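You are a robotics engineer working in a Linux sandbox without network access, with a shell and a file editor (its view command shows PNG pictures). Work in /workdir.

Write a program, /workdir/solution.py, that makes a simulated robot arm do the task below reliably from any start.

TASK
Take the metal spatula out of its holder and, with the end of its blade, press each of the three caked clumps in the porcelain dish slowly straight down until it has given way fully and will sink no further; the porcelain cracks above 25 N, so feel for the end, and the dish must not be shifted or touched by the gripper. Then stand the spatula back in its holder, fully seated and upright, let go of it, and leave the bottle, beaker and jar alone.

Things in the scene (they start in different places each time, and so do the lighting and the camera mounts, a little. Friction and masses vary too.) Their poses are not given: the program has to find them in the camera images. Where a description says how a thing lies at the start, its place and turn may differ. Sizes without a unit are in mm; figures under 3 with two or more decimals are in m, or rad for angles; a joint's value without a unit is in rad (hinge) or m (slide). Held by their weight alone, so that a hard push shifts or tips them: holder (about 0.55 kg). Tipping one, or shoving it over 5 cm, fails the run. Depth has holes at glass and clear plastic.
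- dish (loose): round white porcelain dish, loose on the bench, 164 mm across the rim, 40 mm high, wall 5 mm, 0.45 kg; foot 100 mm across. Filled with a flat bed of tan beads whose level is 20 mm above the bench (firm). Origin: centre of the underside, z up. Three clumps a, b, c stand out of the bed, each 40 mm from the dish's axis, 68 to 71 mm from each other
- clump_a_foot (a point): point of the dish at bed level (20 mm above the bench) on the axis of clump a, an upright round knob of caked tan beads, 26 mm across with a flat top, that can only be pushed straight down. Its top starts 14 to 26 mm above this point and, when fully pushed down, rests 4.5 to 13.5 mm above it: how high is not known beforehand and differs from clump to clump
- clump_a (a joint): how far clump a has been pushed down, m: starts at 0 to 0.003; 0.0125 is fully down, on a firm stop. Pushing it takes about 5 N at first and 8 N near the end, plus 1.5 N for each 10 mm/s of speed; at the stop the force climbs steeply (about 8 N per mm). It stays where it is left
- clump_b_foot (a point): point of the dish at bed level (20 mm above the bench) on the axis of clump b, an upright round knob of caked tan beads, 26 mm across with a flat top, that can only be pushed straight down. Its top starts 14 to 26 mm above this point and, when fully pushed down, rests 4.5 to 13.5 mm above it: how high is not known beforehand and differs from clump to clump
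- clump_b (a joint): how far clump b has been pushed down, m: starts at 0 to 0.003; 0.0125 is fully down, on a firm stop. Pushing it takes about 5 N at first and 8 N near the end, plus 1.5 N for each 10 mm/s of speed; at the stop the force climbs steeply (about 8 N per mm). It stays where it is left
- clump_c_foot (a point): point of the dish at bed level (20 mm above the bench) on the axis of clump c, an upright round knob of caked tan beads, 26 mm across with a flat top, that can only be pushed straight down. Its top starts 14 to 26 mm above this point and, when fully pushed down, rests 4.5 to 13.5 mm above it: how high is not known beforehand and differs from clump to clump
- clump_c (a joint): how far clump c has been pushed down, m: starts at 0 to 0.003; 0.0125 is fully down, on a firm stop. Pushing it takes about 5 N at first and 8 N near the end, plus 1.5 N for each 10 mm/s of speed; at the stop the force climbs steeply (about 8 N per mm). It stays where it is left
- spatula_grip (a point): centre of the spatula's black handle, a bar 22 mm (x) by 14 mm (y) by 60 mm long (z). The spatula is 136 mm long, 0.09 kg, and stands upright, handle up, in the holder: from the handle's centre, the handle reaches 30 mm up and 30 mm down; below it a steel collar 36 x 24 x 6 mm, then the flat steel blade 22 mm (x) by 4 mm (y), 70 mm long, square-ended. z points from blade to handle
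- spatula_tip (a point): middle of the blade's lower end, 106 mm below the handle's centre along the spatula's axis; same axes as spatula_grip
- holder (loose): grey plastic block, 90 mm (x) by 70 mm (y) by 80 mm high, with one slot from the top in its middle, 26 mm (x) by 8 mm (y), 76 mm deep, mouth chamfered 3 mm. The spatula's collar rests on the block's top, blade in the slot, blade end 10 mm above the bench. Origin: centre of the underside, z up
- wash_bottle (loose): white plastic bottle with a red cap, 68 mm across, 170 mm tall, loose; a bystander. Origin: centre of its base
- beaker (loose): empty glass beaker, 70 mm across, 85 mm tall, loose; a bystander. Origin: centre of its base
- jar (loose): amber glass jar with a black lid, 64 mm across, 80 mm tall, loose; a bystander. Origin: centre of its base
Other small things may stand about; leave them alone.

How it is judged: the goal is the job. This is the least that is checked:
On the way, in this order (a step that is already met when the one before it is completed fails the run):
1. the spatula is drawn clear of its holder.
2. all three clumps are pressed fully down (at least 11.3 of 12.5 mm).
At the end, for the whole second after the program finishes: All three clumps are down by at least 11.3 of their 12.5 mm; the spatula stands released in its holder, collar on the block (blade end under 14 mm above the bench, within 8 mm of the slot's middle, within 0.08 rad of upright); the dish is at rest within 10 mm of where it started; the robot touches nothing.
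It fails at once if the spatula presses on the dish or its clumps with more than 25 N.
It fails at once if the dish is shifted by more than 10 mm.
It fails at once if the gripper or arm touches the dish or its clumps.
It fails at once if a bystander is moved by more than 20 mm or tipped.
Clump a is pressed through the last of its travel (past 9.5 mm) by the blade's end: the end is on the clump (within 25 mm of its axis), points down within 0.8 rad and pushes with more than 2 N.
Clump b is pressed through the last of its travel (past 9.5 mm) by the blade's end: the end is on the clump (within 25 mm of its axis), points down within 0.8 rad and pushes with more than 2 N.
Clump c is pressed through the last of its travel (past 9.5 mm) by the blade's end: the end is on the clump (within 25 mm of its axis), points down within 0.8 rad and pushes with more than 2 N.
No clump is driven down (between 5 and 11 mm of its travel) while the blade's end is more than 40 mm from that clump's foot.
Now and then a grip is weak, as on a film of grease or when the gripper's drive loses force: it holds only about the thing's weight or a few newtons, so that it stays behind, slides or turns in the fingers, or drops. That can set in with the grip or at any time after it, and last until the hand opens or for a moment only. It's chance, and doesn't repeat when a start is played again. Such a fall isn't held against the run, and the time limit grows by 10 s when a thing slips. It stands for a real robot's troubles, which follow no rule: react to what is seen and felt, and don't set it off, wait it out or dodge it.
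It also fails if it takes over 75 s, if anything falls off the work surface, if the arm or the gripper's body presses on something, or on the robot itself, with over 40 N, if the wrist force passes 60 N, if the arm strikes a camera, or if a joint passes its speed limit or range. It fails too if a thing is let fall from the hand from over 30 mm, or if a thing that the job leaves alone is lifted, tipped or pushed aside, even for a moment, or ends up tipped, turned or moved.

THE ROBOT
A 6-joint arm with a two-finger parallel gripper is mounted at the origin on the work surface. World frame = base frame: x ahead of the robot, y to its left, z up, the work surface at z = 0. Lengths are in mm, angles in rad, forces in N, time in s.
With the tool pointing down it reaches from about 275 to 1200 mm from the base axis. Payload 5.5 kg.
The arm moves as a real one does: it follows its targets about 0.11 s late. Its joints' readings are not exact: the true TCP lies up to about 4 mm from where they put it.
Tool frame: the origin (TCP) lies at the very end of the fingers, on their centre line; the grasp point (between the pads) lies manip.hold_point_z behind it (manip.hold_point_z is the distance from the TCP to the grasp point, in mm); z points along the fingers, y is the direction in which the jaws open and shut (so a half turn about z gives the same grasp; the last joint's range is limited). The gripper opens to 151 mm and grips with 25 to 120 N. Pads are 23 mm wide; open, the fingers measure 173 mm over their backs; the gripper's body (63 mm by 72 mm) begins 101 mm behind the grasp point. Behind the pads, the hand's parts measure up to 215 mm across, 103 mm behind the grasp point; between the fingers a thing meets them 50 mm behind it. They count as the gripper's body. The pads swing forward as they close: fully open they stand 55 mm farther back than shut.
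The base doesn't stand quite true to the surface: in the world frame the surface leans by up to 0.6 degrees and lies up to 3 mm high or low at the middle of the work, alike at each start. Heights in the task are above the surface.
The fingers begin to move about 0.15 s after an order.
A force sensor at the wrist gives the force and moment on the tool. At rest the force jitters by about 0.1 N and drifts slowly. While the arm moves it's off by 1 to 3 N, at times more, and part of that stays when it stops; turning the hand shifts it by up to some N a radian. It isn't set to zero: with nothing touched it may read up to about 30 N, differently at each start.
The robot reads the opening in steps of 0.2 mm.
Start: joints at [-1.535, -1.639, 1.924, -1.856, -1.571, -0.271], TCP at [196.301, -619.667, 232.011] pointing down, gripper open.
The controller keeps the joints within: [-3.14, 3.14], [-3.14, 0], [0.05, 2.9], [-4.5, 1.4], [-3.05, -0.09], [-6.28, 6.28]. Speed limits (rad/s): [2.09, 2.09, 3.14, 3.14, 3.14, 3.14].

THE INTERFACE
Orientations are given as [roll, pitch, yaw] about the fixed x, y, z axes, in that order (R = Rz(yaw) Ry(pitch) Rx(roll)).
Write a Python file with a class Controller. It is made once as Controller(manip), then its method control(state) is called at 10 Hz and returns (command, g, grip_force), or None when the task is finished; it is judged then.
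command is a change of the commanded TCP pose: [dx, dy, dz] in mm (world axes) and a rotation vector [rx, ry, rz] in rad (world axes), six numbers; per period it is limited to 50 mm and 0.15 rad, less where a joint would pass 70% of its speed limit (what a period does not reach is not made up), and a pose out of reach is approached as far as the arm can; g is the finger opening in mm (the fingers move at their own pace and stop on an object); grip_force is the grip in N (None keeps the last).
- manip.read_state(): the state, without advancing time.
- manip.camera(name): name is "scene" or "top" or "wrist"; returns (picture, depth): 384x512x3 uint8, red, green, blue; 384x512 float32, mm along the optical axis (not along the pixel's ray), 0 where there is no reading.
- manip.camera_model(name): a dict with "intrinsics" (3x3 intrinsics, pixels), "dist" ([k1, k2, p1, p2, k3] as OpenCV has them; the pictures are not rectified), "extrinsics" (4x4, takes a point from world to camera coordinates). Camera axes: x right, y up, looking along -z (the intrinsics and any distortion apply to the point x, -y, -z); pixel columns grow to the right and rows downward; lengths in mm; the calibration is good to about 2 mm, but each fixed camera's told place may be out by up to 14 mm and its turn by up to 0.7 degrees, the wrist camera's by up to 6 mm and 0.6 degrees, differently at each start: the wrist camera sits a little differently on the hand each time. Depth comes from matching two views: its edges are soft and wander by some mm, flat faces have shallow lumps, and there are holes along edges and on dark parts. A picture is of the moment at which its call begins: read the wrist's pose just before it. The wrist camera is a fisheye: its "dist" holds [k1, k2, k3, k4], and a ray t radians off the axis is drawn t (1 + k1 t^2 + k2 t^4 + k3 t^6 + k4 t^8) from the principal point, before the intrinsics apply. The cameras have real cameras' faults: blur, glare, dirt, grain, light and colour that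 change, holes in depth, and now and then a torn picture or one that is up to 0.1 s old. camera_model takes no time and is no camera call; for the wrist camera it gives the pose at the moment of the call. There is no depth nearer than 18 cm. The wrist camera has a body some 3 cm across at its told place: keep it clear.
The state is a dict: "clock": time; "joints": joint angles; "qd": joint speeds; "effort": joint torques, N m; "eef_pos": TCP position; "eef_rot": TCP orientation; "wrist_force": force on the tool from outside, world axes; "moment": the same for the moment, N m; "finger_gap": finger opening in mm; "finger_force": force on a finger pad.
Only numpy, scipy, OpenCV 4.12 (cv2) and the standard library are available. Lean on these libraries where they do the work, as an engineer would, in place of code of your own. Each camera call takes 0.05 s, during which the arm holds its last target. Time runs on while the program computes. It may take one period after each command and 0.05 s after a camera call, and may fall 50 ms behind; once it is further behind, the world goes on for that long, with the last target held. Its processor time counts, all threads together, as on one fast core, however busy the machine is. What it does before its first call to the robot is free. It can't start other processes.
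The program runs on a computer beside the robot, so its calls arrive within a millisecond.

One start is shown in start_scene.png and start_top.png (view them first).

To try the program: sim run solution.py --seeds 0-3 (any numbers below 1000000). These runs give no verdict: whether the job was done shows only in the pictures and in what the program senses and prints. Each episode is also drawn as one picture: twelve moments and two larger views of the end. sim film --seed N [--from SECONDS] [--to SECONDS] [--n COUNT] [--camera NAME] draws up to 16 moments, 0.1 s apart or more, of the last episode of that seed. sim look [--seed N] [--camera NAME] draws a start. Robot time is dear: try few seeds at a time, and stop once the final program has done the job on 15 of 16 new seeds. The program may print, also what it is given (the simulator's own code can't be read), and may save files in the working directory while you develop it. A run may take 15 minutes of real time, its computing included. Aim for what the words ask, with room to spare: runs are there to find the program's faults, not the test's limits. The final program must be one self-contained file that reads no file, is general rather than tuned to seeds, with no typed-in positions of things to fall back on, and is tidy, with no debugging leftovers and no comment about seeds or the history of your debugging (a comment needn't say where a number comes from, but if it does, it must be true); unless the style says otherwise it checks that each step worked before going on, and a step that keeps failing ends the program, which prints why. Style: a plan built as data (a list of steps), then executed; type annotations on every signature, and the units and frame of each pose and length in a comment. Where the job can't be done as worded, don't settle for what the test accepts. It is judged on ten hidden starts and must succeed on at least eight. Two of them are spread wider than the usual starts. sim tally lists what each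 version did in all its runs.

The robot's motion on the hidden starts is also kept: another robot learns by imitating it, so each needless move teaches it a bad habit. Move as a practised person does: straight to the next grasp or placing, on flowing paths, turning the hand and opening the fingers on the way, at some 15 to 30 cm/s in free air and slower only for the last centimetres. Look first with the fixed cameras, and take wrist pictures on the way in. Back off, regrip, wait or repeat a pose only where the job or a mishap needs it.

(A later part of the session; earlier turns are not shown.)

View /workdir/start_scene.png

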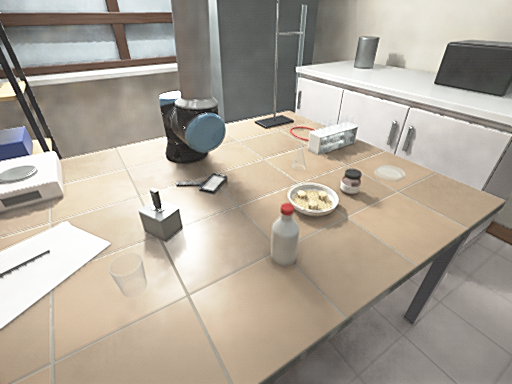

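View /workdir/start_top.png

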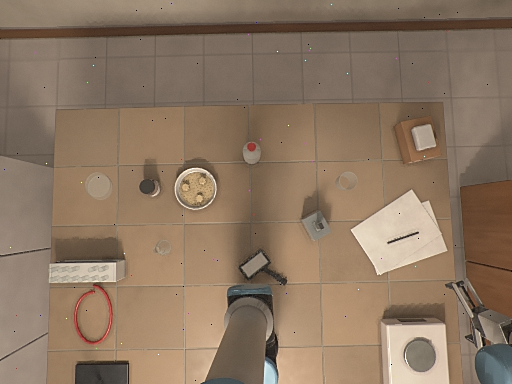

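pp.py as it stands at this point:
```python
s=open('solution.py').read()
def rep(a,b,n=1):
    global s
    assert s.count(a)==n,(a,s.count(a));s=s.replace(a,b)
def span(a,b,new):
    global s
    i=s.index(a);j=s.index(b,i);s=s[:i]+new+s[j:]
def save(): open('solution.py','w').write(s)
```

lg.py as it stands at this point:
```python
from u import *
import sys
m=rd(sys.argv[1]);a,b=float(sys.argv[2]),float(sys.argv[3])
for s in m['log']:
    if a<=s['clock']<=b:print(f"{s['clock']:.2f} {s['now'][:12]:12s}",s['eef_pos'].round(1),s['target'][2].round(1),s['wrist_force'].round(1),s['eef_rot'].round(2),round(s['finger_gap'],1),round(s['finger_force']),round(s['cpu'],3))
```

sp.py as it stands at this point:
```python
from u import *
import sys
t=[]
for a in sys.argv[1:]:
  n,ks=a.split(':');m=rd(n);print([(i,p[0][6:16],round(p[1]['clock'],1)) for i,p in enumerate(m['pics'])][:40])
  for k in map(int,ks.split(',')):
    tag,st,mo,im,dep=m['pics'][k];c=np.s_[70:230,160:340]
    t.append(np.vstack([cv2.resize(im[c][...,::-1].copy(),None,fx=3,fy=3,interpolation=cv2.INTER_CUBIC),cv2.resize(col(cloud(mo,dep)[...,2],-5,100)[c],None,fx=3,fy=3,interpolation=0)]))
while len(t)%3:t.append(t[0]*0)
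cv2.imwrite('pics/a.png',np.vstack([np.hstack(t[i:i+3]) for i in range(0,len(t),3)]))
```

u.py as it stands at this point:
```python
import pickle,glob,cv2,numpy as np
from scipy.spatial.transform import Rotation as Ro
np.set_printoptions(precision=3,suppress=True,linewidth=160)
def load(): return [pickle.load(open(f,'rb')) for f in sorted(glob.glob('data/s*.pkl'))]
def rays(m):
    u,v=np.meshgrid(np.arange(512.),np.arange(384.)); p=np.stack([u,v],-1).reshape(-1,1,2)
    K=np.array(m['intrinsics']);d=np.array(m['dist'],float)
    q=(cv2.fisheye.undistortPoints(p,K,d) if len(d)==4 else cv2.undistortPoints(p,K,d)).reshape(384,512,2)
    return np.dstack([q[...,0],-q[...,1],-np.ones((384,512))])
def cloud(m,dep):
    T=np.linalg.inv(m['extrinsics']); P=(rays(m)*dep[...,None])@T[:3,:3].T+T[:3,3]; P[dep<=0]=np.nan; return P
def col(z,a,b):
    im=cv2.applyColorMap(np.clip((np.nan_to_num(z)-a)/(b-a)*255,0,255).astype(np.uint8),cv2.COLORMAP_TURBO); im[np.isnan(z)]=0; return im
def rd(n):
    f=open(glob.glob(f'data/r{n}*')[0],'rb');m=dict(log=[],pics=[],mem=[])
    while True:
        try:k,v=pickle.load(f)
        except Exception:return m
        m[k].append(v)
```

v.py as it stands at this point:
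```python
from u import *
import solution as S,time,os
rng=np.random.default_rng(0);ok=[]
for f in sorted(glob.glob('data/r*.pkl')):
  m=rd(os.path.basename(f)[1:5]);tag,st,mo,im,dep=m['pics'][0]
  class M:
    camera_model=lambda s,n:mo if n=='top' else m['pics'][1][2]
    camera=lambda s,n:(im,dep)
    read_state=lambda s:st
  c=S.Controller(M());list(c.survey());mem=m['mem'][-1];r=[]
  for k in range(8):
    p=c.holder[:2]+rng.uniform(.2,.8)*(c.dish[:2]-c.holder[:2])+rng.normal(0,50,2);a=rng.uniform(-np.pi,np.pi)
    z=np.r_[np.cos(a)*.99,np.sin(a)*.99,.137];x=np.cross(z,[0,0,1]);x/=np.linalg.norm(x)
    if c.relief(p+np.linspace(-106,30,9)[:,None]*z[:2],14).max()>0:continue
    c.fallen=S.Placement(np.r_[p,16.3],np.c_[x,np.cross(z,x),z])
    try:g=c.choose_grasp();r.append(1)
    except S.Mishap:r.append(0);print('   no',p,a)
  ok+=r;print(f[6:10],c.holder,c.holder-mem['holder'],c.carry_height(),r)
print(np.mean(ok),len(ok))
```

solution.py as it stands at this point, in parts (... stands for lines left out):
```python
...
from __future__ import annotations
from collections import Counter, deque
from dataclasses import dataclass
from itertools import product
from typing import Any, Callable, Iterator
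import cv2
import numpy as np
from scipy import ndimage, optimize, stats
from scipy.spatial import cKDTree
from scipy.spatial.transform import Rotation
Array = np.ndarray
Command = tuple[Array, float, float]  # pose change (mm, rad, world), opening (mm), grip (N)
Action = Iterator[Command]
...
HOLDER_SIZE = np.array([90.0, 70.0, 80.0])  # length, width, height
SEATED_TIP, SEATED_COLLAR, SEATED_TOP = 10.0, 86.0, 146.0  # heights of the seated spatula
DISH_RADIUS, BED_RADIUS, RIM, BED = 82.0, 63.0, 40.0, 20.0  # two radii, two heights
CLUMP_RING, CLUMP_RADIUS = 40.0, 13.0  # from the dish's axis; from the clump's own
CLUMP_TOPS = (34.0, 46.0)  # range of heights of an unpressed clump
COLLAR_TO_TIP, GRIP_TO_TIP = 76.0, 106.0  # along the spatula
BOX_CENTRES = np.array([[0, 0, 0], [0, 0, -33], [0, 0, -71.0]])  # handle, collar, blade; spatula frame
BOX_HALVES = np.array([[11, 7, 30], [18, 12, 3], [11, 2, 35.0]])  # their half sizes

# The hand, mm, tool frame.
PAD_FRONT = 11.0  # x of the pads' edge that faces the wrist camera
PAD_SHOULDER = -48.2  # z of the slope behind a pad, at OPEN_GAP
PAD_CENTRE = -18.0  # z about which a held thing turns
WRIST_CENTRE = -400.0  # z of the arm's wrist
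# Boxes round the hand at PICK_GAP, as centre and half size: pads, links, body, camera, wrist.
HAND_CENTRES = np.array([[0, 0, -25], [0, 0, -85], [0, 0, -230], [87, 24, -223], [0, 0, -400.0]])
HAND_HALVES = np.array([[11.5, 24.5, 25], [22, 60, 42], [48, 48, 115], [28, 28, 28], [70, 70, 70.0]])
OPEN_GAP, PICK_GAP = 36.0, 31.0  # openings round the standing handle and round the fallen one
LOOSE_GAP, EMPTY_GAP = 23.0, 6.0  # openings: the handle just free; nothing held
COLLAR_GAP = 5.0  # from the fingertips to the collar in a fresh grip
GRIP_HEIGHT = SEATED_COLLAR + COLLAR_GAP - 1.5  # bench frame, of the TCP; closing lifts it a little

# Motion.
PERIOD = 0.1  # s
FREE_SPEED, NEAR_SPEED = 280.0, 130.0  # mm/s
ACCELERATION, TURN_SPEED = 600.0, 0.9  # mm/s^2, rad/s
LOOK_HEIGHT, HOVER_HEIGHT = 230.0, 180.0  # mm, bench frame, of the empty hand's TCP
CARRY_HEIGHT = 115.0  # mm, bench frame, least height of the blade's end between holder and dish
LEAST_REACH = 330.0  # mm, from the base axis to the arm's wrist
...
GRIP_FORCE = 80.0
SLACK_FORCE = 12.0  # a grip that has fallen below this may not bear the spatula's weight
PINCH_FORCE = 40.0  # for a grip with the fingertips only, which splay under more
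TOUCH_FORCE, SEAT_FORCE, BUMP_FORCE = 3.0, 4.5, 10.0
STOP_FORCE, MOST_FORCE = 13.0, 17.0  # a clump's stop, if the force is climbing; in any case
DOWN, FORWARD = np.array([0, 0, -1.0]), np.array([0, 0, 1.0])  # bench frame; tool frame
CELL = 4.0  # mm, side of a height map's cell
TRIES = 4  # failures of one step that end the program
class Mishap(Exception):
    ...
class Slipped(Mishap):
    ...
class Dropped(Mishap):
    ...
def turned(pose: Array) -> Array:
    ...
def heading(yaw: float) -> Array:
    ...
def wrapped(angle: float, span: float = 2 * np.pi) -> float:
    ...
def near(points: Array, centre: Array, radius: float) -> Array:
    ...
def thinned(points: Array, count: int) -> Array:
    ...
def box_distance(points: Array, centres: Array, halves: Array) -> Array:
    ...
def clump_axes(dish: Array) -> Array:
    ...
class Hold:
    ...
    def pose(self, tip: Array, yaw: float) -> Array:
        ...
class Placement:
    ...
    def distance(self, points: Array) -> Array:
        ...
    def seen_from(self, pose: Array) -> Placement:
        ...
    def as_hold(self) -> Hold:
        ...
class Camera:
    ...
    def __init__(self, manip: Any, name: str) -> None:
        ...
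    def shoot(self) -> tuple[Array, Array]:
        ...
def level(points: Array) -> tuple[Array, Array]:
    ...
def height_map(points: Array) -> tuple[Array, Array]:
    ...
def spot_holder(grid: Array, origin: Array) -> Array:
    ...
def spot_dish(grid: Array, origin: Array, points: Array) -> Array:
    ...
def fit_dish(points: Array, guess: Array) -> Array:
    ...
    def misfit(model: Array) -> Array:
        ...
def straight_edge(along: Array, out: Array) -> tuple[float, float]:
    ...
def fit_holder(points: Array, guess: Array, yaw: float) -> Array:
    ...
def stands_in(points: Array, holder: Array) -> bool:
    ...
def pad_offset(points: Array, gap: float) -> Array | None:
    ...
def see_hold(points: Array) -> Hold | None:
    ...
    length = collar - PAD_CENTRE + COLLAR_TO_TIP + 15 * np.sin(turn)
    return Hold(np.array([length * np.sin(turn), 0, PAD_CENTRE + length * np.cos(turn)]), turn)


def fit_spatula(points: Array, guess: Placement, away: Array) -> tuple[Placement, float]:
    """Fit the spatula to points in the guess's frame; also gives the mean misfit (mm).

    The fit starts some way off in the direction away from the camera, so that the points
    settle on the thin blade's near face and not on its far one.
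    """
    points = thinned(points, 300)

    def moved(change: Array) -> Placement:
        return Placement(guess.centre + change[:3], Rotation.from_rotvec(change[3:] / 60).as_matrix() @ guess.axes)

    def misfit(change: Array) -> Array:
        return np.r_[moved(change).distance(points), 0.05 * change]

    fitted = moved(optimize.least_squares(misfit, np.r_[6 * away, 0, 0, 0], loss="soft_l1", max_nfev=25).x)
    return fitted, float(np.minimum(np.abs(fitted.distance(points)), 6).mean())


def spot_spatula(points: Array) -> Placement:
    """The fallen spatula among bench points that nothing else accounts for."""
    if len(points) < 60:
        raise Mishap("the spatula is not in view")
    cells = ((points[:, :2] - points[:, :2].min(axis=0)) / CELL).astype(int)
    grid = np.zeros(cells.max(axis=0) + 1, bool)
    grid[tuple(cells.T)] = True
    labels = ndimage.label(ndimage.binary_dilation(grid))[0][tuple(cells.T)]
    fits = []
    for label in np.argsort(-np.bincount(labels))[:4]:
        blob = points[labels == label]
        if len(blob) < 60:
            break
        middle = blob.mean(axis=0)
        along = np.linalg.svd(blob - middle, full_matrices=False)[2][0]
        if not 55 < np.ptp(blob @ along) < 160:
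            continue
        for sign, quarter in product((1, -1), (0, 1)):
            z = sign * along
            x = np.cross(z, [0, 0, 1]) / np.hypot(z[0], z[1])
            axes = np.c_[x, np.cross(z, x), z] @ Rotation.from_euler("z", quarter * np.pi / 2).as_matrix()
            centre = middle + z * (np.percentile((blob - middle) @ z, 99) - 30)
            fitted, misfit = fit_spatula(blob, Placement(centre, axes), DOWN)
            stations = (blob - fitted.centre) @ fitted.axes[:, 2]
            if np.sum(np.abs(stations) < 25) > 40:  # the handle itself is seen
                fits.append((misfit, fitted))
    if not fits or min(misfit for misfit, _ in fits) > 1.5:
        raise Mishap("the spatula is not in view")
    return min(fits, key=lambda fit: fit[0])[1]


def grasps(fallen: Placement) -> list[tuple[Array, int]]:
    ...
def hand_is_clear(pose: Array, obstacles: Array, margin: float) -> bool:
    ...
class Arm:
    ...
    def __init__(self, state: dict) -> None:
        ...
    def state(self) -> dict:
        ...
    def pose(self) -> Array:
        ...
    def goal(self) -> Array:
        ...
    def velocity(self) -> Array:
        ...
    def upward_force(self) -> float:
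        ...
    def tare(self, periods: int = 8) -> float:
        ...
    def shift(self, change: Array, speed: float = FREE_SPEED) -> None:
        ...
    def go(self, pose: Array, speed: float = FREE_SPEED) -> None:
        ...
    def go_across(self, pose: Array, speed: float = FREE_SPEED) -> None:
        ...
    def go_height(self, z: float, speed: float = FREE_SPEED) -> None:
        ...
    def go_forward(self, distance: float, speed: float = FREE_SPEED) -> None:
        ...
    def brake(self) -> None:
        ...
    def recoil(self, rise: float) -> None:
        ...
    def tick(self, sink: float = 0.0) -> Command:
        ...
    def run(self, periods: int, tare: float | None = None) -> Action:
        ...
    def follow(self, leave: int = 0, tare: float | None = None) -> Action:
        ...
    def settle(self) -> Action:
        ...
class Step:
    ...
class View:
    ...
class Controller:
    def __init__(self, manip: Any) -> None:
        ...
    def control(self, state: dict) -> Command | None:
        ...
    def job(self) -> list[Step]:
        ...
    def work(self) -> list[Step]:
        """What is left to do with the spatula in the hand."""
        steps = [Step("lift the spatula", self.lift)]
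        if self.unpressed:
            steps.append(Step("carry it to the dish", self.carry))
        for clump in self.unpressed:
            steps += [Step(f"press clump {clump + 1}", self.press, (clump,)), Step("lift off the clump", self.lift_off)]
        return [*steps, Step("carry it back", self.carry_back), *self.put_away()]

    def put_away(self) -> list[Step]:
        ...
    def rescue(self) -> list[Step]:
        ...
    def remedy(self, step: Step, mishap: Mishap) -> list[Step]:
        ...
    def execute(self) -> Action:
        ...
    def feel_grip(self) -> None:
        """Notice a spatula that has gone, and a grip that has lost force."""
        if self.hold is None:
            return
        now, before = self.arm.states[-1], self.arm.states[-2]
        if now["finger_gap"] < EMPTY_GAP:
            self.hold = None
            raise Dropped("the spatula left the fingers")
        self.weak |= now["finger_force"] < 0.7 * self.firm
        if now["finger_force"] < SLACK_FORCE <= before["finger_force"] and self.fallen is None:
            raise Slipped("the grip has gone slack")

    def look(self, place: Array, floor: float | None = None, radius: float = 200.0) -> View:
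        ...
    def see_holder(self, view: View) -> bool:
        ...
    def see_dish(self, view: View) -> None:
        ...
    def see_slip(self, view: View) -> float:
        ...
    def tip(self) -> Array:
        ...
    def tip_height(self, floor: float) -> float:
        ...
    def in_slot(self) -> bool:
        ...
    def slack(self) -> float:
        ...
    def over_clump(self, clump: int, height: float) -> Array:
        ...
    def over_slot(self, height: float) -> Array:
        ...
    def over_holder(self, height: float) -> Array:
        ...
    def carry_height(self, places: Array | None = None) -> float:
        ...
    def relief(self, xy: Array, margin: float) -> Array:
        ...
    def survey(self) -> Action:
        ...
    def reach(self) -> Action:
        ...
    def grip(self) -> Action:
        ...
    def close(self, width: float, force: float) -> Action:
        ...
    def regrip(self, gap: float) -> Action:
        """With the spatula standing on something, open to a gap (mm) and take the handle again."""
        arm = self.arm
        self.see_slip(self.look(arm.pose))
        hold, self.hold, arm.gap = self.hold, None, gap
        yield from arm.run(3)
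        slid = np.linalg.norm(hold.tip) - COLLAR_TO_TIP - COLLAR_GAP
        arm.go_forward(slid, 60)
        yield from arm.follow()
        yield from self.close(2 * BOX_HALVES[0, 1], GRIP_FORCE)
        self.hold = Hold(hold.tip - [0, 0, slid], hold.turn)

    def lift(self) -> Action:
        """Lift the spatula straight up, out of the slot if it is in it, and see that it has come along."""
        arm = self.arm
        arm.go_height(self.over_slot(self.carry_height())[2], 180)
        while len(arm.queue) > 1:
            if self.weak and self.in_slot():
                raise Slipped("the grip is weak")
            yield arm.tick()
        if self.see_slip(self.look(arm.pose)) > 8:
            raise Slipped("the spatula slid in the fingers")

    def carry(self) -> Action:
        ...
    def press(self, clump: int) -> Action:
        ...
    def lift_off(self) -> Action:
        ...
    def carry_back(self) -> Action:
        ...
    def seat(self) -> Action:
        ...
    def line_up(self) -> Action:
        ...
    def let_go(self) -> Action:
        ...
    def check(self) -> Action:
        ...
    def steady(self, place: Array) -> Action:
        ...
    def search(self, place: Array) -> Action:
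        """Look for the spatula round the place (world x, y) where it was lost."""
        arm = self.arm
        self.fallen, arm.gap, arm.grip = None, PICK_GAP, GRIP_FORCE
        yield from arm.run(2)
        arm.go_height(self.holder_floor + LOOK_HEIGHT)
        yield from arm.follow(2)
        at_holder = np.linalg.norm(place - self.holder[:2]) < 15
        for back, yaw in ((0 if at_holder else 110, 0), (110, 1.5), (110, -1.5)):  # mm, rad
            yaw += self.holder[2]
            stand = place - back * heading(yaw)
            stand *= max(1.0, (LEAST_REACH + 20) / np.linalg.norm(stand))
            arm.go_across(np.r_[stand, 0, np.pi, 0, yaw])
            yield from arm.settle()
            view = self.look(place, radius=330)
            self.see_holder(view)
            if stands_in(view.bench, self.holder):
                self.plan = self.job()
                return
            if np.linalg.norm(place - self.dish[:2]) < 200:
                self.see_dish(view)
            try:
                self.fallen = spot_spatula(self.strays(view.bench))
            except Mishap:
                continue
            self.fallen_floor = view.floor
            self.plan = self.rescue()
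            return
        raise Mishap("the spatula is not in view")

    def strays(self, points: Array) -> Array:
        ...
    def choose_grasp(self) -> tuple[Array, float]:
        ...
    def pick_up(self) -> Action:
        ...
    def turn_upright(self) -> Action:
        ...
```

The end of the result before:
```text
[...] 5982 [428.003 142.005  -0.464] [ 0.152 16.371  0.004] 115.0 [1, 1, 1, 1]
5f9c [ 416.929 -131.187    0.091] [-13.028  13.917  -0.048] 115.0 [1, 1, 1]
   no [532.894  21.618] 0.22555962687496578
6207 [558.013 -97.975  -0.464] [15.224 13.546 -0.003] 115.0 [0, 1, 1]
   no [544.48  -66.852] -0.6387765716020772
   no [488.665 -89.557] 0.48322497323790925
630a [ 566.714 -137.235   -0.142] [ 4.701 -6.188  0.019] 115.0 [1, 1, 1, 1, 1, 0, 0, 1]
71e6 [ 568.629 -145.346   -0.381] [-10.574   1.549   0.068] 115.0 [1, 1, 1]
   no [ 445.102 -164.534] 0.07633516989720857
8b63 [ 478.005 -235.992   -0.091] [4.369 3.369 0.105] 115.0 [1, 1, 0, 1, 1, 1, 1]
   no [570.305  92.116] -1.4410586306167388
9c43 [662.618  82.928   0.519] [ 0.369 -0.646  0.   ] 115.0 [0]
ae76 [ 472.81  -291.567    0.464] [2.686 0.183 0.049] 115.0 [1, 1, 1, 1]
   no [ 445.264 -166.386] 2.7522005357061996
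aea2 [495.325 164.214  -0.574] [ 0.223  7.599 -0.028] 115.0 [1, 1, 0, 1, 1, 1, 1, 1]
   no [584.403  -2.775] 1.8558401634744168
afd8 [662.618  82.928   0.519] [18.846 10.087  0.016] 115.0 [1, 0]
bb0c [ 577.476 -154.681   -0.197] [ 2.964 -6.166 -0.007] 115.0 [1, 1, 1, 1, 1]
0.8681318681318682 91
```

```bash
cd /workdir; cat > p5.py <<'E'
from pp import *
rep("pads, links, body, camera, wrist.","pads, knuckles, links, body, camera, wrist.")
rep("[[0, 0, -25], [0, 0, -85], [0, 0, -230]","[[0, 0, -25], [0, 0, -55], [0, 0, -96], [0, 0, -230]")
rep("[22, 60, 42], [48","[22, 45, 12], [22, 60, 31], [48")
save()
E
python3 p5.py; cat > mk.sh <<'E'
cat solution.py tail.py > $3
cat >> $3 <<F
def inject(s,r):
    if s._inj==0 and s.step.name.startswith('$1') and s._n==$2 and ${4:-True}: s._inj=1;print('  INJECT',s.arm.state['clock'],s.tip())
    if 1<=s._inj<=12:
        s._inj+=1
        if r[1]>20: s._inj=99;return r
        return r[0],14.6,r[2]
    return r
F
E
sh mk.sh "press" 1 d1.py "len(s.unpressed)==2"; sh mk.sh "lift the" 2 d2.py; sh mk.sh "carry it back" 8 d3.py; sh mk.sh "seat" 4 d4.py
i=0; for s in 10 11 12 14; do i=$((i+1)); sim run d$i.py --seeds $s | grep -v -e 'holder True' -e printed: -e '1 run'; done
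```

```text
seed 10: ran (53.69 s, 0.09 s of it while the program computed)
  peaks (forces smoothed over 0.04 s; joint_speed as a share of its limit): {'wrist_N': 26.68, 'joint_speed': 0.46}
    /workdir/data/rb3aa.pkl
      slip lift the spatula 1.6 Hold(tip=array([ 0.  ,  0.  , 82.57]), turn=0.0)
      dish [521.44 112.47  -1.03] [522.07 109.21  -0.97] [38.43 36.3  39.91] 0.0
      INJECT 10.05 [482.82 106.67  44.86]
    10.2 s, press clump 2: the grip has gone slack
      WEAK 10.2 steady the spatula 0
      slip steady the spatula 0.0 Hold(tip=array([ 0.  ,  0.  , 82.65]), turn=0.0)
    11.6 s, lift the spatula: the spatula left the fingers
      holder False [ 469.25 -291.62    0.4 ] -0.4 [384.78  65.83 233.66] [array([-1.19, -4.45,  4.44])]
      dish [522.07 109.21  -0.97] [521.84 111.    -0.98] [38.1  35.72 26.4 ] -0.4
      fallen [593.16 132.26  46.27] [0.94 0.26 0.21] [ 0.04 -0.98  0.21]
      grasp (array([602.41, 134.71,  45.47,   3.19,  -0.57,  -2.91]), np.float64(22.0)) -1.1694165346291445
      dish [521.84 111.    -0.98] [527.89 107.87  -0.98] [38.89 35.77 26.4 ] -0.3
      fallen [600.55 130.09  46.64] [0.94 0.23 0.24] [-0.03 -0.97  0.24]
      grasp (array([605.2 , 131.27,  46.38,   3.11,  -0.54,  -2.88]), np.float64(22.0)) -1.1694165346291445
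      pre Hold(tip=array([79.19, -0.  , 77.44]), turn=0.7855589204702434)
      post Hold(tip=array([82.54,  0.  , 75.15]), turn=0.7950805181585079)
    26.6 s, seat it: the blade stopped 68 mm short
      pre Hold(tip=array([82.54,  0.  , 75.15]), turn=0.7950805181585079)
      post Hold(tip=array([79.27, -0.  , 77.39]), turn=0.7929287189243837)
      dish [527.89 107.87  -0.98] [522.52 109.4   -0.98] [38.48 36.62 26.4 ] 0.1
    Done: the three clumps are down and the spatula stands in its holder.
    maxcpu 0.283 touch [36.78 33.97 39.05] end [24.5 24.5 26.4]
seed 10 drawn, picture: /workdir/pics/film_46_10.png
seed 11: ran (30.0 s)
  peaks (forces smoothed over 0.04 s; joint_speed as a share of its limit): {'wrist_N': 16.07, 'joint_speed': 0.25}
    /workdir/data/r7f1a.pkl
      INJECT 4.7 [ 579.16 -146.39   14.47]
    4.9 s, lift the spatula: the grip has gone slack
      WEAK 4.9 steady the spatula 0
      slip steady the spatula 0.0 Hold(tip=array([ 0.,  0., 81.]), turn=0.0)
      slip steady the spatula 0.0 Hold(tip=array([ 0.,  0., 81.]), turn=0.0)
    6.5 s, steady the spatula: the fingers closed on nothing
      dish [520.69  93.58  -0.31] [524.94  93.58  -0.29] [40.31 37.86 42.99] -1.2
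    Done: the three clumps are down and the spatula stands in its holder.
    maxcpu 0.067 touch [39.47 35.99 42.08] end [27.21 24.5  28.97]
seed 11 drawn, picture: /workdir/pics/film_47_11.png
seed 12: ran (28.81 s, 1.06 s of it while the program computed)
  peaks (forces smoothed over 0.04 s; joint_speed as a share of its limit): {'wrist_N': 15.71, 'joint_speed': 0.38}
    /workdir/data/ra4a5.pkl
      dish [ 536.92 -221.86   -0.74] [ 533.07 -217.83   -0.75] [40.4  44.48 41.77] -0.7
      INJECT 18.9 [ 523.51 -129.05  112.48]
    19.1 s, carry it back: the grip has gone slack
      WEAK 19.1 steady the spatula 0
      slip steady the spatula 0.0 Hold(tip=array([ 0.  ,  0.  , 79.97]), turn=0.0)
    20.4 s, lift the spatula: the spatula left the fingers
      holder False [428.26 126.34  -0.45] -1.9 [415.43 -55.9  227.51] [array([ 4.1 , -1.59, -1.68])]
      dish [ 533.07 -217.83   -0.75] [ 533.03 -218.75   -0.74] [28.82 29.96 30.76] -1.9
      fallen [ 247.59 -103.58    6.6 ] [-0.56 -0.83 -0.01] [-0.1  -1.   -0.01]
    22.1 s, pick the spatula up: the spatula lies where the fingers cannot take it without touching something
      fallen [406.19  75.19  15.53] [-0.69  0.71  0.1 ] [-0.08 -0.99  0.1 ]
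    23.5 s, pick the spatula up: the spatula lies where the fingers cannot take it without touching something
      fallen [406.21  74.42  16.  ] [-0.7   0.71  0.12] [-0.17 -0.98  0.12]
    25.1 s, pick the spatula up: the spatula lies where the fingers cannot take it without touching something
      fallen [407.41  74.93  16.36] [-0.68  0.72  0.14] [-0.   -0.99  0.14]
    26.8 s, pick the spatula up: the spatula lies where the fingers cannot take it without touching something
    Stopped: 'pick the spatula up' failed 4 times.
    maxcpu 0.793 touch [39.68 43.68 41.95] end [28.82 29.96 30.76]
seed 12 drawn, picture: /workdir/pics/film_48_12.png
seed 14: ran (25.0 s)
  peaks (forces smoothed over 0.04 s; joint_speed as a share of its limit): {'wrist_N': 15.61, 'joint_speed': 0.28}
    /workdir/data/r9445.pkl
      dish [466.27 -96.93  -0.07] [463.93 -89.53  -0.06] [36.57 42.02 35.12] 0.4
      INJECT 20.55 [669.82 116.03  95.79]
    20.8 s, seat it: the grip has gone slack
      WEAK 20.8 steady the spatula 0
      slip steady the spatula 0.0 Hold(tip=array([ 0.  ,  0.  , 80.63]), turn=0.0)
      slip steady the spatula 0.0 Hold(tip=array([ 0.  ,  0.  , 80.63]), turn=0.0)
    22.4 s, steady the spatula: the fingers closed on nothing
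    Done: the three clumps are down and the spatula stands in its holder.
    maxcpu 0.077 touch [35.68 41.09 34.24] end [24.5  28.94 24.5 ]
seed 14 drawn, picture: /workdir/pics/film_49_14.png
```

```bash
cd /workdir; python3 lg.py 7f1a 4.5 9;  python3 lg.py 9445 20.3 25; python3 sp.py a4a5:12,13,14
```

View /workdir/pics/a.png

```text
4.50 lift the spa [ 580.1 -146.9   90.6] 94.5 [-2.7  2.3  2.8] [ 3.14 -0.   -0.44] 11.2 80 0.004
4.60 lift the spa [ 579.7 -146.7   90.9] 107.8 [-3.1  2.7 -4.2] [-3.14  0.   -0.44] 11.2 80 0.0
4.70 lift the spa [ 579.2 -146.4   95.5] 125.6 [-3.1  2.3 -5.5] [-3.14  0.   -0.44] 11.2 80 0.0
4.80 lift the spa [ 579.3 -146.5  107.4] 143.3 [-2.8  2.7 -4.2] [-3.14  0.   -0.44] 11.2 80 0.0
4.90 steady the s [ 579.6 -146.6  124. ] 154.0 [-3.4  2.5 -3.1] [-3.14  0.   -0.44] 14.3 0 0.0
5.00 steady the s [ 579.9 -146.8  140.8] 158.4 [-2.8  0.6 -1.6] [ 3.14 -0.   -0.44] 14.6 0 0.001
5.10 steady the s [ 580.  -146.9  152.1] 158.4 [-3.4  2.2 -1.2] [ 3.14 -0.   -0.44] 14.6 0 0.001
5.20 steady the s [ 579.8 -146.7  157.3] 158.4 [-2.6  2.4 -1.7] [ 3.14 -0.   -0.44] 14.6 0 0.0
5.30 steady the s [ 579.5 -146.6  158.4] 158.4 [-2.7  2.4 -2.6] [ 3.14 -0.   -0.44] 14.6 0 0.0
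5.40 steady the s [ 579.3 -146.5  158.4] 158.4 [-2.6  2.3 -2.6] [ 3.14  0.   -0.44] 14.6 0 0.058
5.60 steady the s [ 579.3 -146.4  158.4] 158.4 [-2.8  2.2 -2.7] [-3.14  0.   -0.44] 14.6 0 0.0
5.70 steady the s [ 579.3 -146.4  158.4] 158.4 [-2.9  2.1 -2.6] [ 3.14  0.   -0.44] 21.0 0 0.0
5.80 steady the s [ 579.3 -146.5  158.4] 158.4 [-2.6  2.2 -2.7] [-3.14  0.   -0.44] 22.9 0 0.0
5.90 steady the s [ 579.3 -146.4  158.4] 158.4 [-2.7  2.1 -2.5] [-3.14  0.   -0.44] 22.9 0 0.0
6.00 steady the s [ 579.3 -146.4  158.4] 158.4 [-2.9  2.2 -2.5] [-3.14  0.   -0.44] 22.9 0 0.0
6.10 steady the s [ 579.3 -146.4  158.4] 158.4 [-2.8  2.1 -2.6] [-3.14  0.   -0.44] 22.9 0 0.0
6.20 steady the s [ 579.3 -146.4  158.4] 158.4 [-2.8  2.1 -2.5] [ 3.14  0.   -0.44] 22.9 0 0.0
6.30 steady the s [ 579.3 -146.5  158.4] 158.4 [-2.5  2.2 -2.8] [ 3.14  0.   -0.44] 16.7 0 0.0
6.40 steady the s [ 579.3 -146.5  158.4] 158.4 [-2.7  2.2 -2.7] [ 3.14  0.   -0.44] 1.2 0 0.0
6.50 look for the [ 579.3 -146.5  158.4] 158.4 [-2.8  2.3 -2.6] [ 3.14  0.   -0.44] 0.0 0 0.0
6.60 look for the [ 579.2 -146.4  158.4] 158.4 [-2.8  2.3 -2.7] [-3.14  0.   -0.44] 0.0 0 0.001
6.70 look for the [ 579.3 -146.4  158.4] 160.9 [-2.8  2.3 -2.6] [-3.14  0.   -0.44] 6.5 0 0.0
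6.80 look for the [ 579.2 -146.4  158.8] 169.9 [-2.7  2.2 -3.4] [-3.14  0.   -0.44] 22.2 0 0.0
6.90 look for the [ 579.  -146.3  161.7] 185.5 [-2.4  1.9 -3.5] [-3.14  0.   -0.44] 31.1 0 0.0
7.00 look for the [ 579.  -146.3  170.2] 203.5 [-2.5  2.6 -3.8] [-3.14  0.   -0.44] 31.1 0 0.0
7.10 look for the [ 579.1 -146.4  184.6] 219.1 [-3.4  1.9 -3. ] [-3.14  0.   -0.44] 31.1 0 0.0
7.20 look for the [ 579.4 -146.5  201.7] 228.1 [-2.5  2.  -2.3] [ 3.14  0.   -0.44] 31.1 0 0.001
7.30 look for the [ 579.5 -146.6  216.8] 230.6 [-2.9  1.6 -1.7] [ 3.14 -0.   -0.44] 31.1 0 0.0
7.40 look for the [ 579.5 -146.6  226.3] 230.6 [-3.   2.6 -1.7] [ 3.14 -0.   -0.44] 31.1 0 0.0
7.50 look for the [ 579.5 -146.6  230. ] 230.6 [-2.7  2.4 -2.1] [ 3.14 -0.   -0.44] 31.1 0 0.0
7.60 look for the [ 579.4 -146.5  230.6] 230.6 [-2.8  2.  -2.5] [ 3.14 -0.   -0.44] 31.1 0 0.0
7.70 look for the [ 579.2 -146.4  230.6] 230.6 [-2.7  2.1 -2.6] [ 3.14 -0.   -0.44] 31.1 0 0.0
7.80 reach for th [ 579.2 -146.4  230.6] 230.6 [-2.7  2.2 -2.6] [ 3.14  0.   -0.44] 31.1 0 0.041
7.95 reach for th [ 579.2 -146.4  230.5] 230.6 [-2.6  2.2 -2.8] [-3.14  0.   -0.44] 31.1 0 0.0
8.05 reach for th [ 579.1 -146.5  230.5] 230.6 [-2.8  2.  -2.7] [-3.14  0.   -0.44] 35.6 0 0.0
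8.15 reach for th [ 578.9 -146.6  230.6] 230.6 [-2.5  2.  -2.6] [-3.14  0.   -0.44] 36.1 0 0.0
8.25 reach for th [ 578.8 -146.6  230.6] 230.6 [-2.7  2.  -2.7] [ 3.14  0.   -0.44] 36.1 0 0.0
8.35 reach for th [ 578.8 -146.6  230.6] 230.6 [-2.4  2.1 -2.7] [-3.14  0.   -0.44] 36.1 0 0.0
8.45 reach for th [ 578.8 -146.6  230.6] 227.4 [-2.5  1.9 -2.6] [-3.14  0.   -0.44] 36.1 0 0.045
8.60 reach for th [ 578.9 -146.7  230.1] 217.8 [-2.7  1.9 -2.3] [ 3.14 -0.   -0.45] 36.1 0 0.0
8.70 reach for th [ 579.3 -147.   226.7] 205.0 [-2.7  2.3 -1.2] [ 3.14 -0.   -0.45] 36.1 0 0.0
8.80 reach for th [ 579.8 -147.4  218. ] 192.2 [-2.6  1.8 -1.1] [ 3.14 -0.   -0.45] 36.1 0 0.001
8.90 reach for th [ 580.  -147.6  205.9] 179.4 [-2.7  2.  -2.3] [ 3.14 -0.   -0.45] 36.1 0 0.0
9.00 reach for th [ 580.  -147.6  193.2] 166.7 [-2.1  2.1 -2.3] [ 3.14 -0.   -0.45] 36.1 0 0.001
20.35 seat it      [667.6 113.  190.7] 176.0 [ 3.8  2.7 -1.4] [ 3.14 -0.    0.27] 11.2 80 0.0
20.45 seat it      [669.5 115.5 183.9] 168.4 [ 3.5  3.  -2.2] [ 3.14 -0.    0.27] 11.2 80 0.0
20.55 seat it      [669.8 116.  176.4] 162.7 [ 3.9  2.1 -2.4] [3.14 0.   0.27] 11.2 80 0.0
20.65 seat it      [669.8 116.1 169.2] 160.7 [ 3.8  2.  -2.2] [-3.14  0.    0.27] 11.2 80 0.0
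20.75 steady the s [669.7 116.1 163.6] 160.7 [ 3.   2.2 -2.1] [-3.14  0.    0.27] 14.3 0 0.0
20.85 steady the s [669.8 116.1 161.1] 160.7 [ 3.3  2.4 -1.6] [-3.14  0.    0.27] 14.6 0 0.0
20.95 steady the s [669.9 116.1 160.7] 160.7 [ 3.1  2.3 -1.4] [3.14 0.   0.27] 14.6 0 0.0
21.05 steady the s [669.9 116.1 160.6] 160.7 [ 3.3  2.2 -0.8] [3.14 0.   0.27] 14.6 0 0.0
21.15 steady the s [669.8 116.1 160.6] 160.7 [ 3.1  2.5 -1. ] [3.14 0.   0.27] 14.6 0 0.0
21.25 steady the s [669.8 116.2 160.6] 160.7 [ 3.2  2.3 -0.9] [3.14 0.   0.27] 14.6 0 0.077
21.45 steady the s [669.8 116.2 160.6] 160.7 [ 3.3  2.3 -1.1] [3.14 0.   0.27] 14.6 0 0.0
21.55 steady the s [669.8 116.2 160.6] 160.7 [ 3.1  2.5 -1. ] [3.14 0.   0.27] 21.0 0 0.0
21.65 steady the s [669.8 116.2 160.7] 160.8 [ 3.3  2.4 -1. ] [3.14 0.   0.27] 22.9 0 0.0
21.75 steady the s [669.8 116.2 160.7] 160.9 [ 3.4  2.5 -1. ] [3.14 0.   0.27] 22.9 0 0.0
21.85 steady the s [669.8 116.2 160.7] 161.0 [ 3.3  2.4 -0.9] [3.14 0.   0.27] 22.9 0 0.0
21.95 steady the s [669.8 116.2 160.9] 161.0 [ 3.3  2.3 -0.9] [3.14 0.   0.27] 22.9 0 0.0
22.05 steady the s [669.8 116.1 161. ] 161.0 [ 3.2  2.3 -1.1] [3.14 0.   0.27] 22.9 0 0.0
22.15 steady the s [669.8 116.2 161. ] 161.0 [ 3.2  2.4 -1.2] [3.14 0.   0.27] 16.7 0 0.0
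22.25 steady the s [669.8 116.2 161. ] 161.0 [ 3.   2.2 -1. ] [3.14 0.   0.27] 1.2 0 0.0
22.35 look for the [669.8 116.2 161. ] 161.0 [ 3.2  2.3 -1.1] [3.14 0.   0.27] 0.0 0 0.0
22.45 look for the [669.8 116.2 161. ] 161.0 [ 3.2  2.  -1. ] [3.14 0.   0.27] 0.0 0 0.0
22.55 look for the [669.8 116.2 161. ] 163.4 [ 3.2  2.2 -1. ] [ 3.14 -0.    0.27] 6.5 0 0.0
22.65 look for the [669.7 116.2 161.3] 171.9 [ 3.2  2.4 -1.6] [-3.14  0.    0.27] 22.2 0 0.001
22.75 look for the [669.6 116.2 164.1] 186.5 [ 3.4  2.4 -2.6] [-3.14  0.    0.27] 31.1 0 0.0
22.85 look for the [669.5 116.2 172.1] 203.5 [ 3.1  1.9 -3. ] [-3.14  0.    0.27] 31.1 0 0.0
22.95 look for the [669.7 116.1 185.7] 218.2 [ 3.1  3.  -2.2] [-3.14  0.    0.27] 31.1 0 0.0
23.05 look for the [669.9 116.1 201.8] 226.7 [ 3.1  2.4 -1.4] [3.14 0.   0.27] 31.1 0 0.0
23.15 look for the [670.1 116.1 216.1] 229.0 [ 2.5  3.1 -0.7] [ 3.14 -0.    0.27] 31.1 0 0.0
23.25 look for the [670.2 116.2 225. ] 229.0 [ 2.8  2.2 -0.1] [ 3.14 -0.    0.27] 31.1 0 0.001
23.35 look for the [670.  116.2 228.5] 229.0 [ 3.1  2.1 -0.6] [ 3.14 -0.    0.27] 31.1 0 0.0
23.45 look for the [669.9 116.2 229. ] 229.0 [ 3.2  2.4 -1.3] [ 3.14 -0.    0.27] 31.1 0 0.0
23.55 look for the [669.8 116.3 229. ] 229.0 [ 3.4  2.4 -1.4] [3.14 0.   0.27] 31.1 0 0.0
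23.65 look for the [669.8 116.2 229. ] 229.0 [ 3.1  2.2 -1.3] [3.14 0.   0.27] 31.1 0 0.039
[(0, 'rvey the b', 0.0), (1, 'reach for ', 3.0), (2, 'reach for ', 3.4), (3, 'reach for ', 3.8), (4, 'lift the s', 5.9), (5, 'carry it t', 7.3), (6, 'carry it t', 7.8), (7, 'lift off t', 10.8), (8, 'lift off t', 14.1), (9, 'lift off t', 18.1), (10, 'steady the', 20.2), (11, 'look for t', 22.1), (12, 'look for t', 23.5), (13, 'look for t', 25.1), (14, 'look for t', 26.8)]
```

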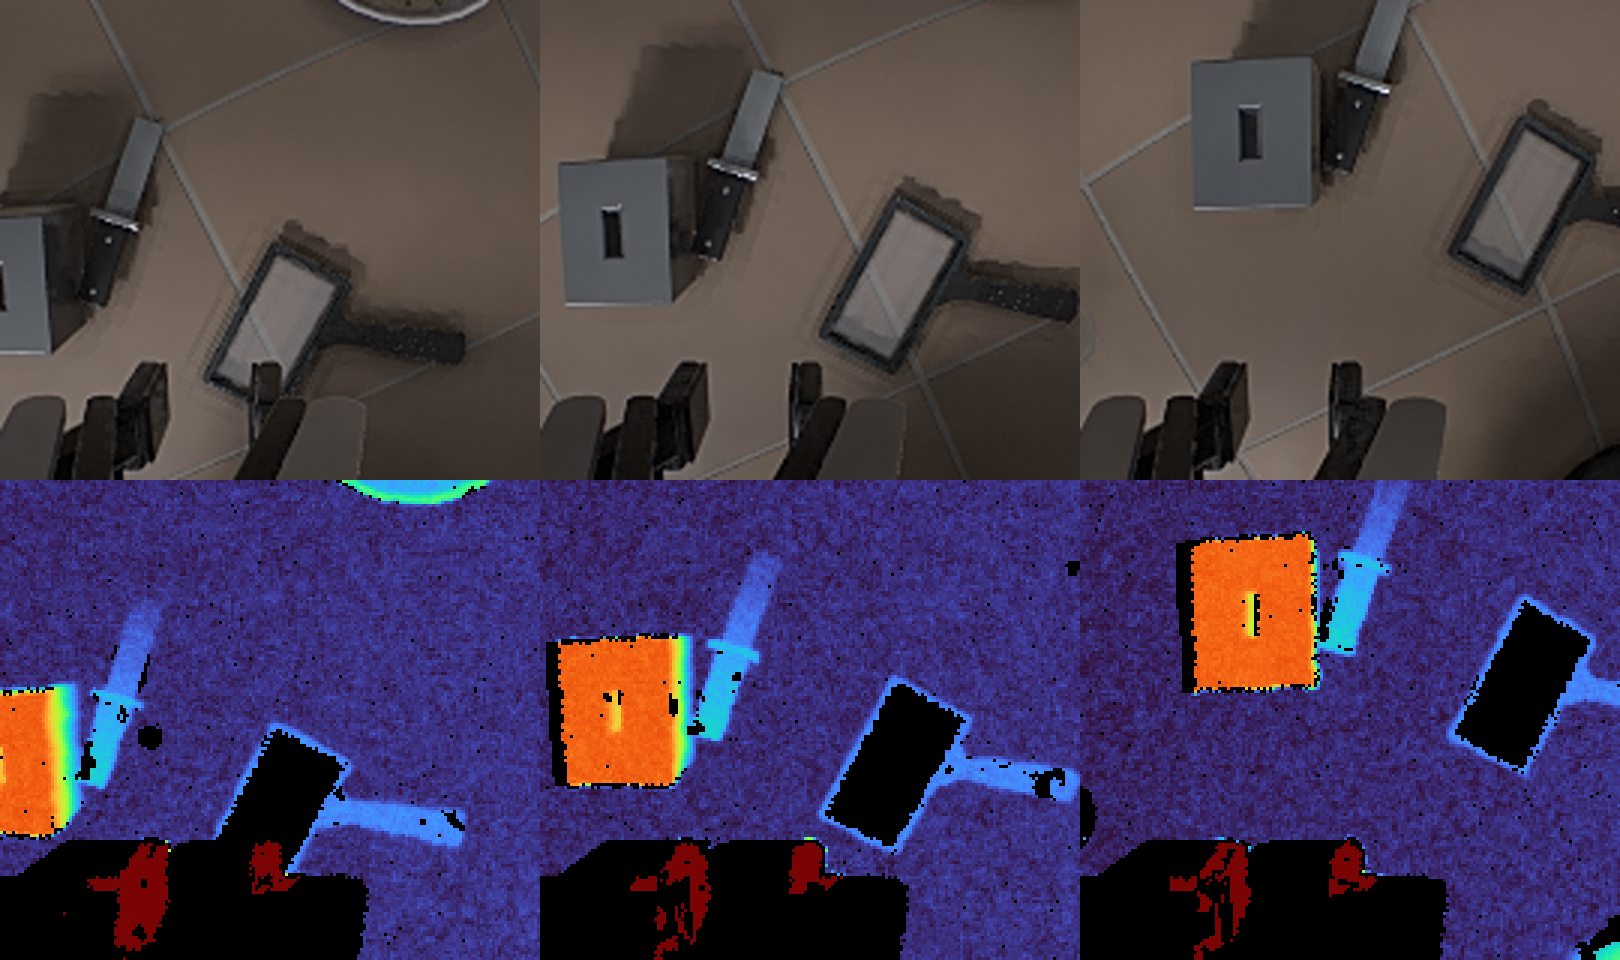

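```bash
cd /workdir; cat > p6.py <<'E'
from pp import *
rep('''    fitted = moved(optimize.least_squares(misfit, np.r_[6 * away, 0, 0, 0], loss="soft_l1", max_nfev=25).x)
''','''    fits = [optimize.least_squares(misfit, np.r_[off * away, 0, 0, 0], loss="soft_l1", max_nfev=20) for off in (4, 11)]
    fitted = moved(min(fits, key=lambda fit: fit.cost).x)
''')
rep('''            stations = (blob - fitted.centre) @ fitted.axes[:, 2]
            if np.sum(np.abs(stations) < 25) > 40:  # the handle itself is seen
''','''            own = (blob - fitted.centre) @ fitted.axes
            handle, collar = (np.abs(box_distance(own, BOX_CENTRES[[box]], BOX_HALVES[[box]])) < 2.5 for box in (0, 1))
            lowest = fitted.centre[2] + np.min(BOX_CENTRES @ fitted.axes[2] - BOX_HALVES @ np.abs(fitted.axes[2]))
            if handle.sum() > 40 and np.sum(collar & ~handle) > 15 and lowest > -3.5:
''')
rep('''        self.see_slip(self.look(arm.pose))
        self.weak = True
''','''        hold = see_hold(self.look(arm.pose).tool)
        if hold is None and arm.state["finger_force"] < SLACK_FORCE:
            raise Dropped("the spatula is neither seen nor felt in the fingers")
        self.hold, self.weak = hold or self.hold, True
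''')
rep("self.fallen, arm.gap, arm.grip = None, PICK_GAP, GRIP_FORCE","self.hold, self.fallen, arm.gap, arm.grip = None, None, PICK_GAP, GRIP_FORCE")
rep('''            self.hold = None
            raise Dropped("the spatula left''','''            raise Dropped("the spatula left''')
save()
E
python3 p6.py; cat > v.py <<'E'
from u import *
import solution as S,time
for n in('a4a5','b3aa','1f1a','0ce2','597b','afd8'):
  m=rd(n);mem=m['mem'][-1];c=S.Controller.__new__(S.Controller);c.__dict__.update(mem);c.tops=np.full(3,42.);off=np.median(c.pad_offsets,0)
  for tag,st,mo,im,dep in m['pics']:
    R=Ro.from_euler('xyz',st['eef_rot']).as_matrix()
    if 'look for' in tag:
      W=cloud(mo,dep).reshape(-1,3);W=W[np.isfinite(W[:,0])]-R@off
      b,pl=S.level(S.near(W,st['eef_pos']+110*R[:,0],330));t=time.time()
      try:f=S.spot_spatula(c.strays(b));print(n,f.centre,f.axes[:,2],round(time.time()-t,2))
      except S.Mishap as e:print(n,e)
    if n=='b3aa' and('turn' in tag or 'line' in tag):
      turn=.7856;b=np.array([np.sin(turn),0,np.cos(turn)]);z=-b;y=np.array([0,1.,0]);g=S.Placement(np.array([79.19,0,77.44])-106*b,np.c_[y,np.cross(z,y),z])
      W=cloud(mo,dep).reshape(-1,3);W=W[np.isfinite(W[:,0])];P=(W-st['eef_pos'])@R-off
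      held=P[g.distance(P)<9];held=held[S.box_distance(held,S.HAND_CENTRES[:2],S.HAND_HALVES[:2])>3];f,e=S.fit_spatula(held,g,S.FORWARD);print(f.as_hold(),e)
E
python3 v.py
```

```text
a4a5 the spatula is not in view
a4a5 [405.844  75.514  15.719] [-0.683  0.719  0.13 ] 0.38
a4a5 [405.657  74.825  16.182] [-0.683  0.718  0.133] 0.45
a4a5 [404.347  71.879  16.27 ] [-0.712  0.687  0.142] 0.44
b3aa [595.162 132.668  46.599] [0.944 0.225 0.241] 0.35
Hold(tip=array([79.405, -0.   , 77.789]), turn=0.7873521537549428) 0.6020268804562401
Hold(tip=array([82.755,  0.   , 74.374]), turn=0.838830154810206) 0.9539124556478287
1f1a [ 478.716 -136.294   42.365] [-0.56  -0.804  0.2  ] 0.33
1f1a [ 476.434 -140.138   43.095] [-0.56  -0.802  0.207] 0.35
1f1a [ 482.196 -139.073   42.636] [-0.562 -0.802  0.204] 0.35
1f1a [ 477.423 -135.712   42.492] [-0.591 -0.782  0.197] 0.37
1f1a [ 477.581 -134.505   42.239] [-0.584 -0.787  0.198] 0.39
1f1a [ 475.511 -132.823   42.32 ] [-0.612 -0.766  0.198] 0.42
0ce2 [ 472.438 -144.362   44.15 ] [-0.645 -0.733  0.217] 0.34
597b [420.884 185.941  16.063] [-0.142  0.981  0.133] 0.42
afd8 [400.559 -77.433  52.778] [-0.581 -0.782  0.228] 0.41
```

```bash
cd /workdir; cat > p7.py <<'E'
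from pp import *
span("    The fit starts some way off",'    """\n    points = thinned(points, 300)','''    away is the direction in which the camera looks. No point may lie behind the spatula, which
    keeps the points on the thin blade's near face.
''')
span("        return np.r_[moved(change).distance(points)","    return fitted, float(","""        spatula = moved(change)
        hidden = np.minimum(spatula.distance(points - 3 * away), 0)
        return np.r_[spatula.distance(points), 2 * hidden, 0.05 * change]

    fitted = moved(optimize.least_squares(misfit, np.r_[5 * away, 0, 0, 0], loss="soft_l1", max_nfev=25).x)
""")
save()
E
python3 p7.py; python3 v.py; cat > v2.py <<'E'
from u import *
import solution as S
rng=np.random.default_rng(0)
for n,tip,flat in(('0ce2',[87.55,0,83.77],1),('597b',[74.88,0,71],1),('afd8',[74.86,0,77.08],0),('b3aa',[79.19,0,77.44],1)):
  m=rd(n);off=np.median(m['mem'][-1]['pad_offsets'],0)
  for tag,st,mo,im,dep in m['pics']:
    if not('turn' in tag or 'line' in tag):continue
    R=Ro.from_euler('xyz',st['eef_rot']).as_matrix();W=cloud(mo,dep).reshape(-1,3);W=W[np.isfinite(W[:,0])];P=(W-st['eef_pos'])@R-off;P=P[np.linalg.norm(P,axis=1)<150];o=[]
    for k in range(8):
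      turn=.785+rng.normal(0,.02);b=np.array([np.sin(turn),0,np.cos(turn)]);z=-b;y=np.array([0,1.,0])
      g=S.Placement(np.array(tip)+rng.normal(0,2,3)*[1,0,1]-106*b,np.c_[y,np.cross(z,y),z] if flat else np.c_[np.cross(y,z),y,z])
      held=P[g.distance(P)<9];held=held[S.box_distance(held,S.HAND_CENTRES[:2],S.HAND_HALVES[:2])>3]
      t=S.fit_spatula(held,g,S.FORWARD)[0].as_hold().tip;o.append((t[0]-t[2])*.707)
    print(n,np.round(o,1))
E
python3 v2.py
```

```text
a4a5 the spatula is not in view
a4a5 [405.732  75.872  15.755] [-0.687  0.715  0.131] 0.24
a4a5 [405.513  74.744  16.102] [-0.682  0.719  0.133] 0.26
a4a5 [407.535  74.752  16.189] [-0.675  0.724  0.142] 0.24
b3aa [595.359 132.775  46.539] [0.944 0.226 0.239] 0.21
Hold(tip=array([79.295,  0.   , 77.801]), turn=0.7868840837636911) 0.6139722630306195
Hold(tip=array([79.022,  0.   , 77.608]), turn=0.7891419474440684) 0.6530353110504349
1f1a [ 478.511 -136.241   42.358] [-0.563 -0.802  0.2  ] 0.21
1f1a [ 477.048 -141.675   43.077] [-0.581 -0.787  0.207] 0.27
1f1a [ 481.229 -138.497   42.628] [-0.578 -0.791  0.202] 0.24
1f1a [ 477.504 -135.582   42.351] [-0.588 -0.785  0.195] 0.31
1f1a [ 477.813 -134.207   42.174] [-0.584 -0.787  0.198] 0.29
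1f1a [ 475.606 -132.738   42.211] [-0.612 -0.766  0.197] 0.27
0ce2 [ 471.532 -143.927   44.168] [-0.649 -0.729  0.217] 0.25
597b [419.511 186.334  16.067] [-0.152  0.98   0.132] 0.26
afd8 [400.581 -77.336  52.711] [-0.586 -0.777  0.232] 0.3
0ce2 [-0.9 -1.1 -0.9 -1.  -1.  -0.7 -0.9 -1. ]
0ce2 [-1. -1. -1. -1. -1. -1. -1. -1.]
0ce2 [-1.1 -1.2 -1.  -1.  -1.  -1.  -1.  -1.1]
597b [3.3 3.3 3.3 3.3 3.3 3.3 3.3 3.3]
afd8 [-0.3 -0.3 -0.3 -0.3 -0.3 -0.3 -0.6 -0.4]
b3aa [1.1 1.1 1.1 1.1 1.2 1.2 1.2 1.1]
b3aa [1.2 1.  1.1 1.3 1.4 1.  1.4 1.3]
```

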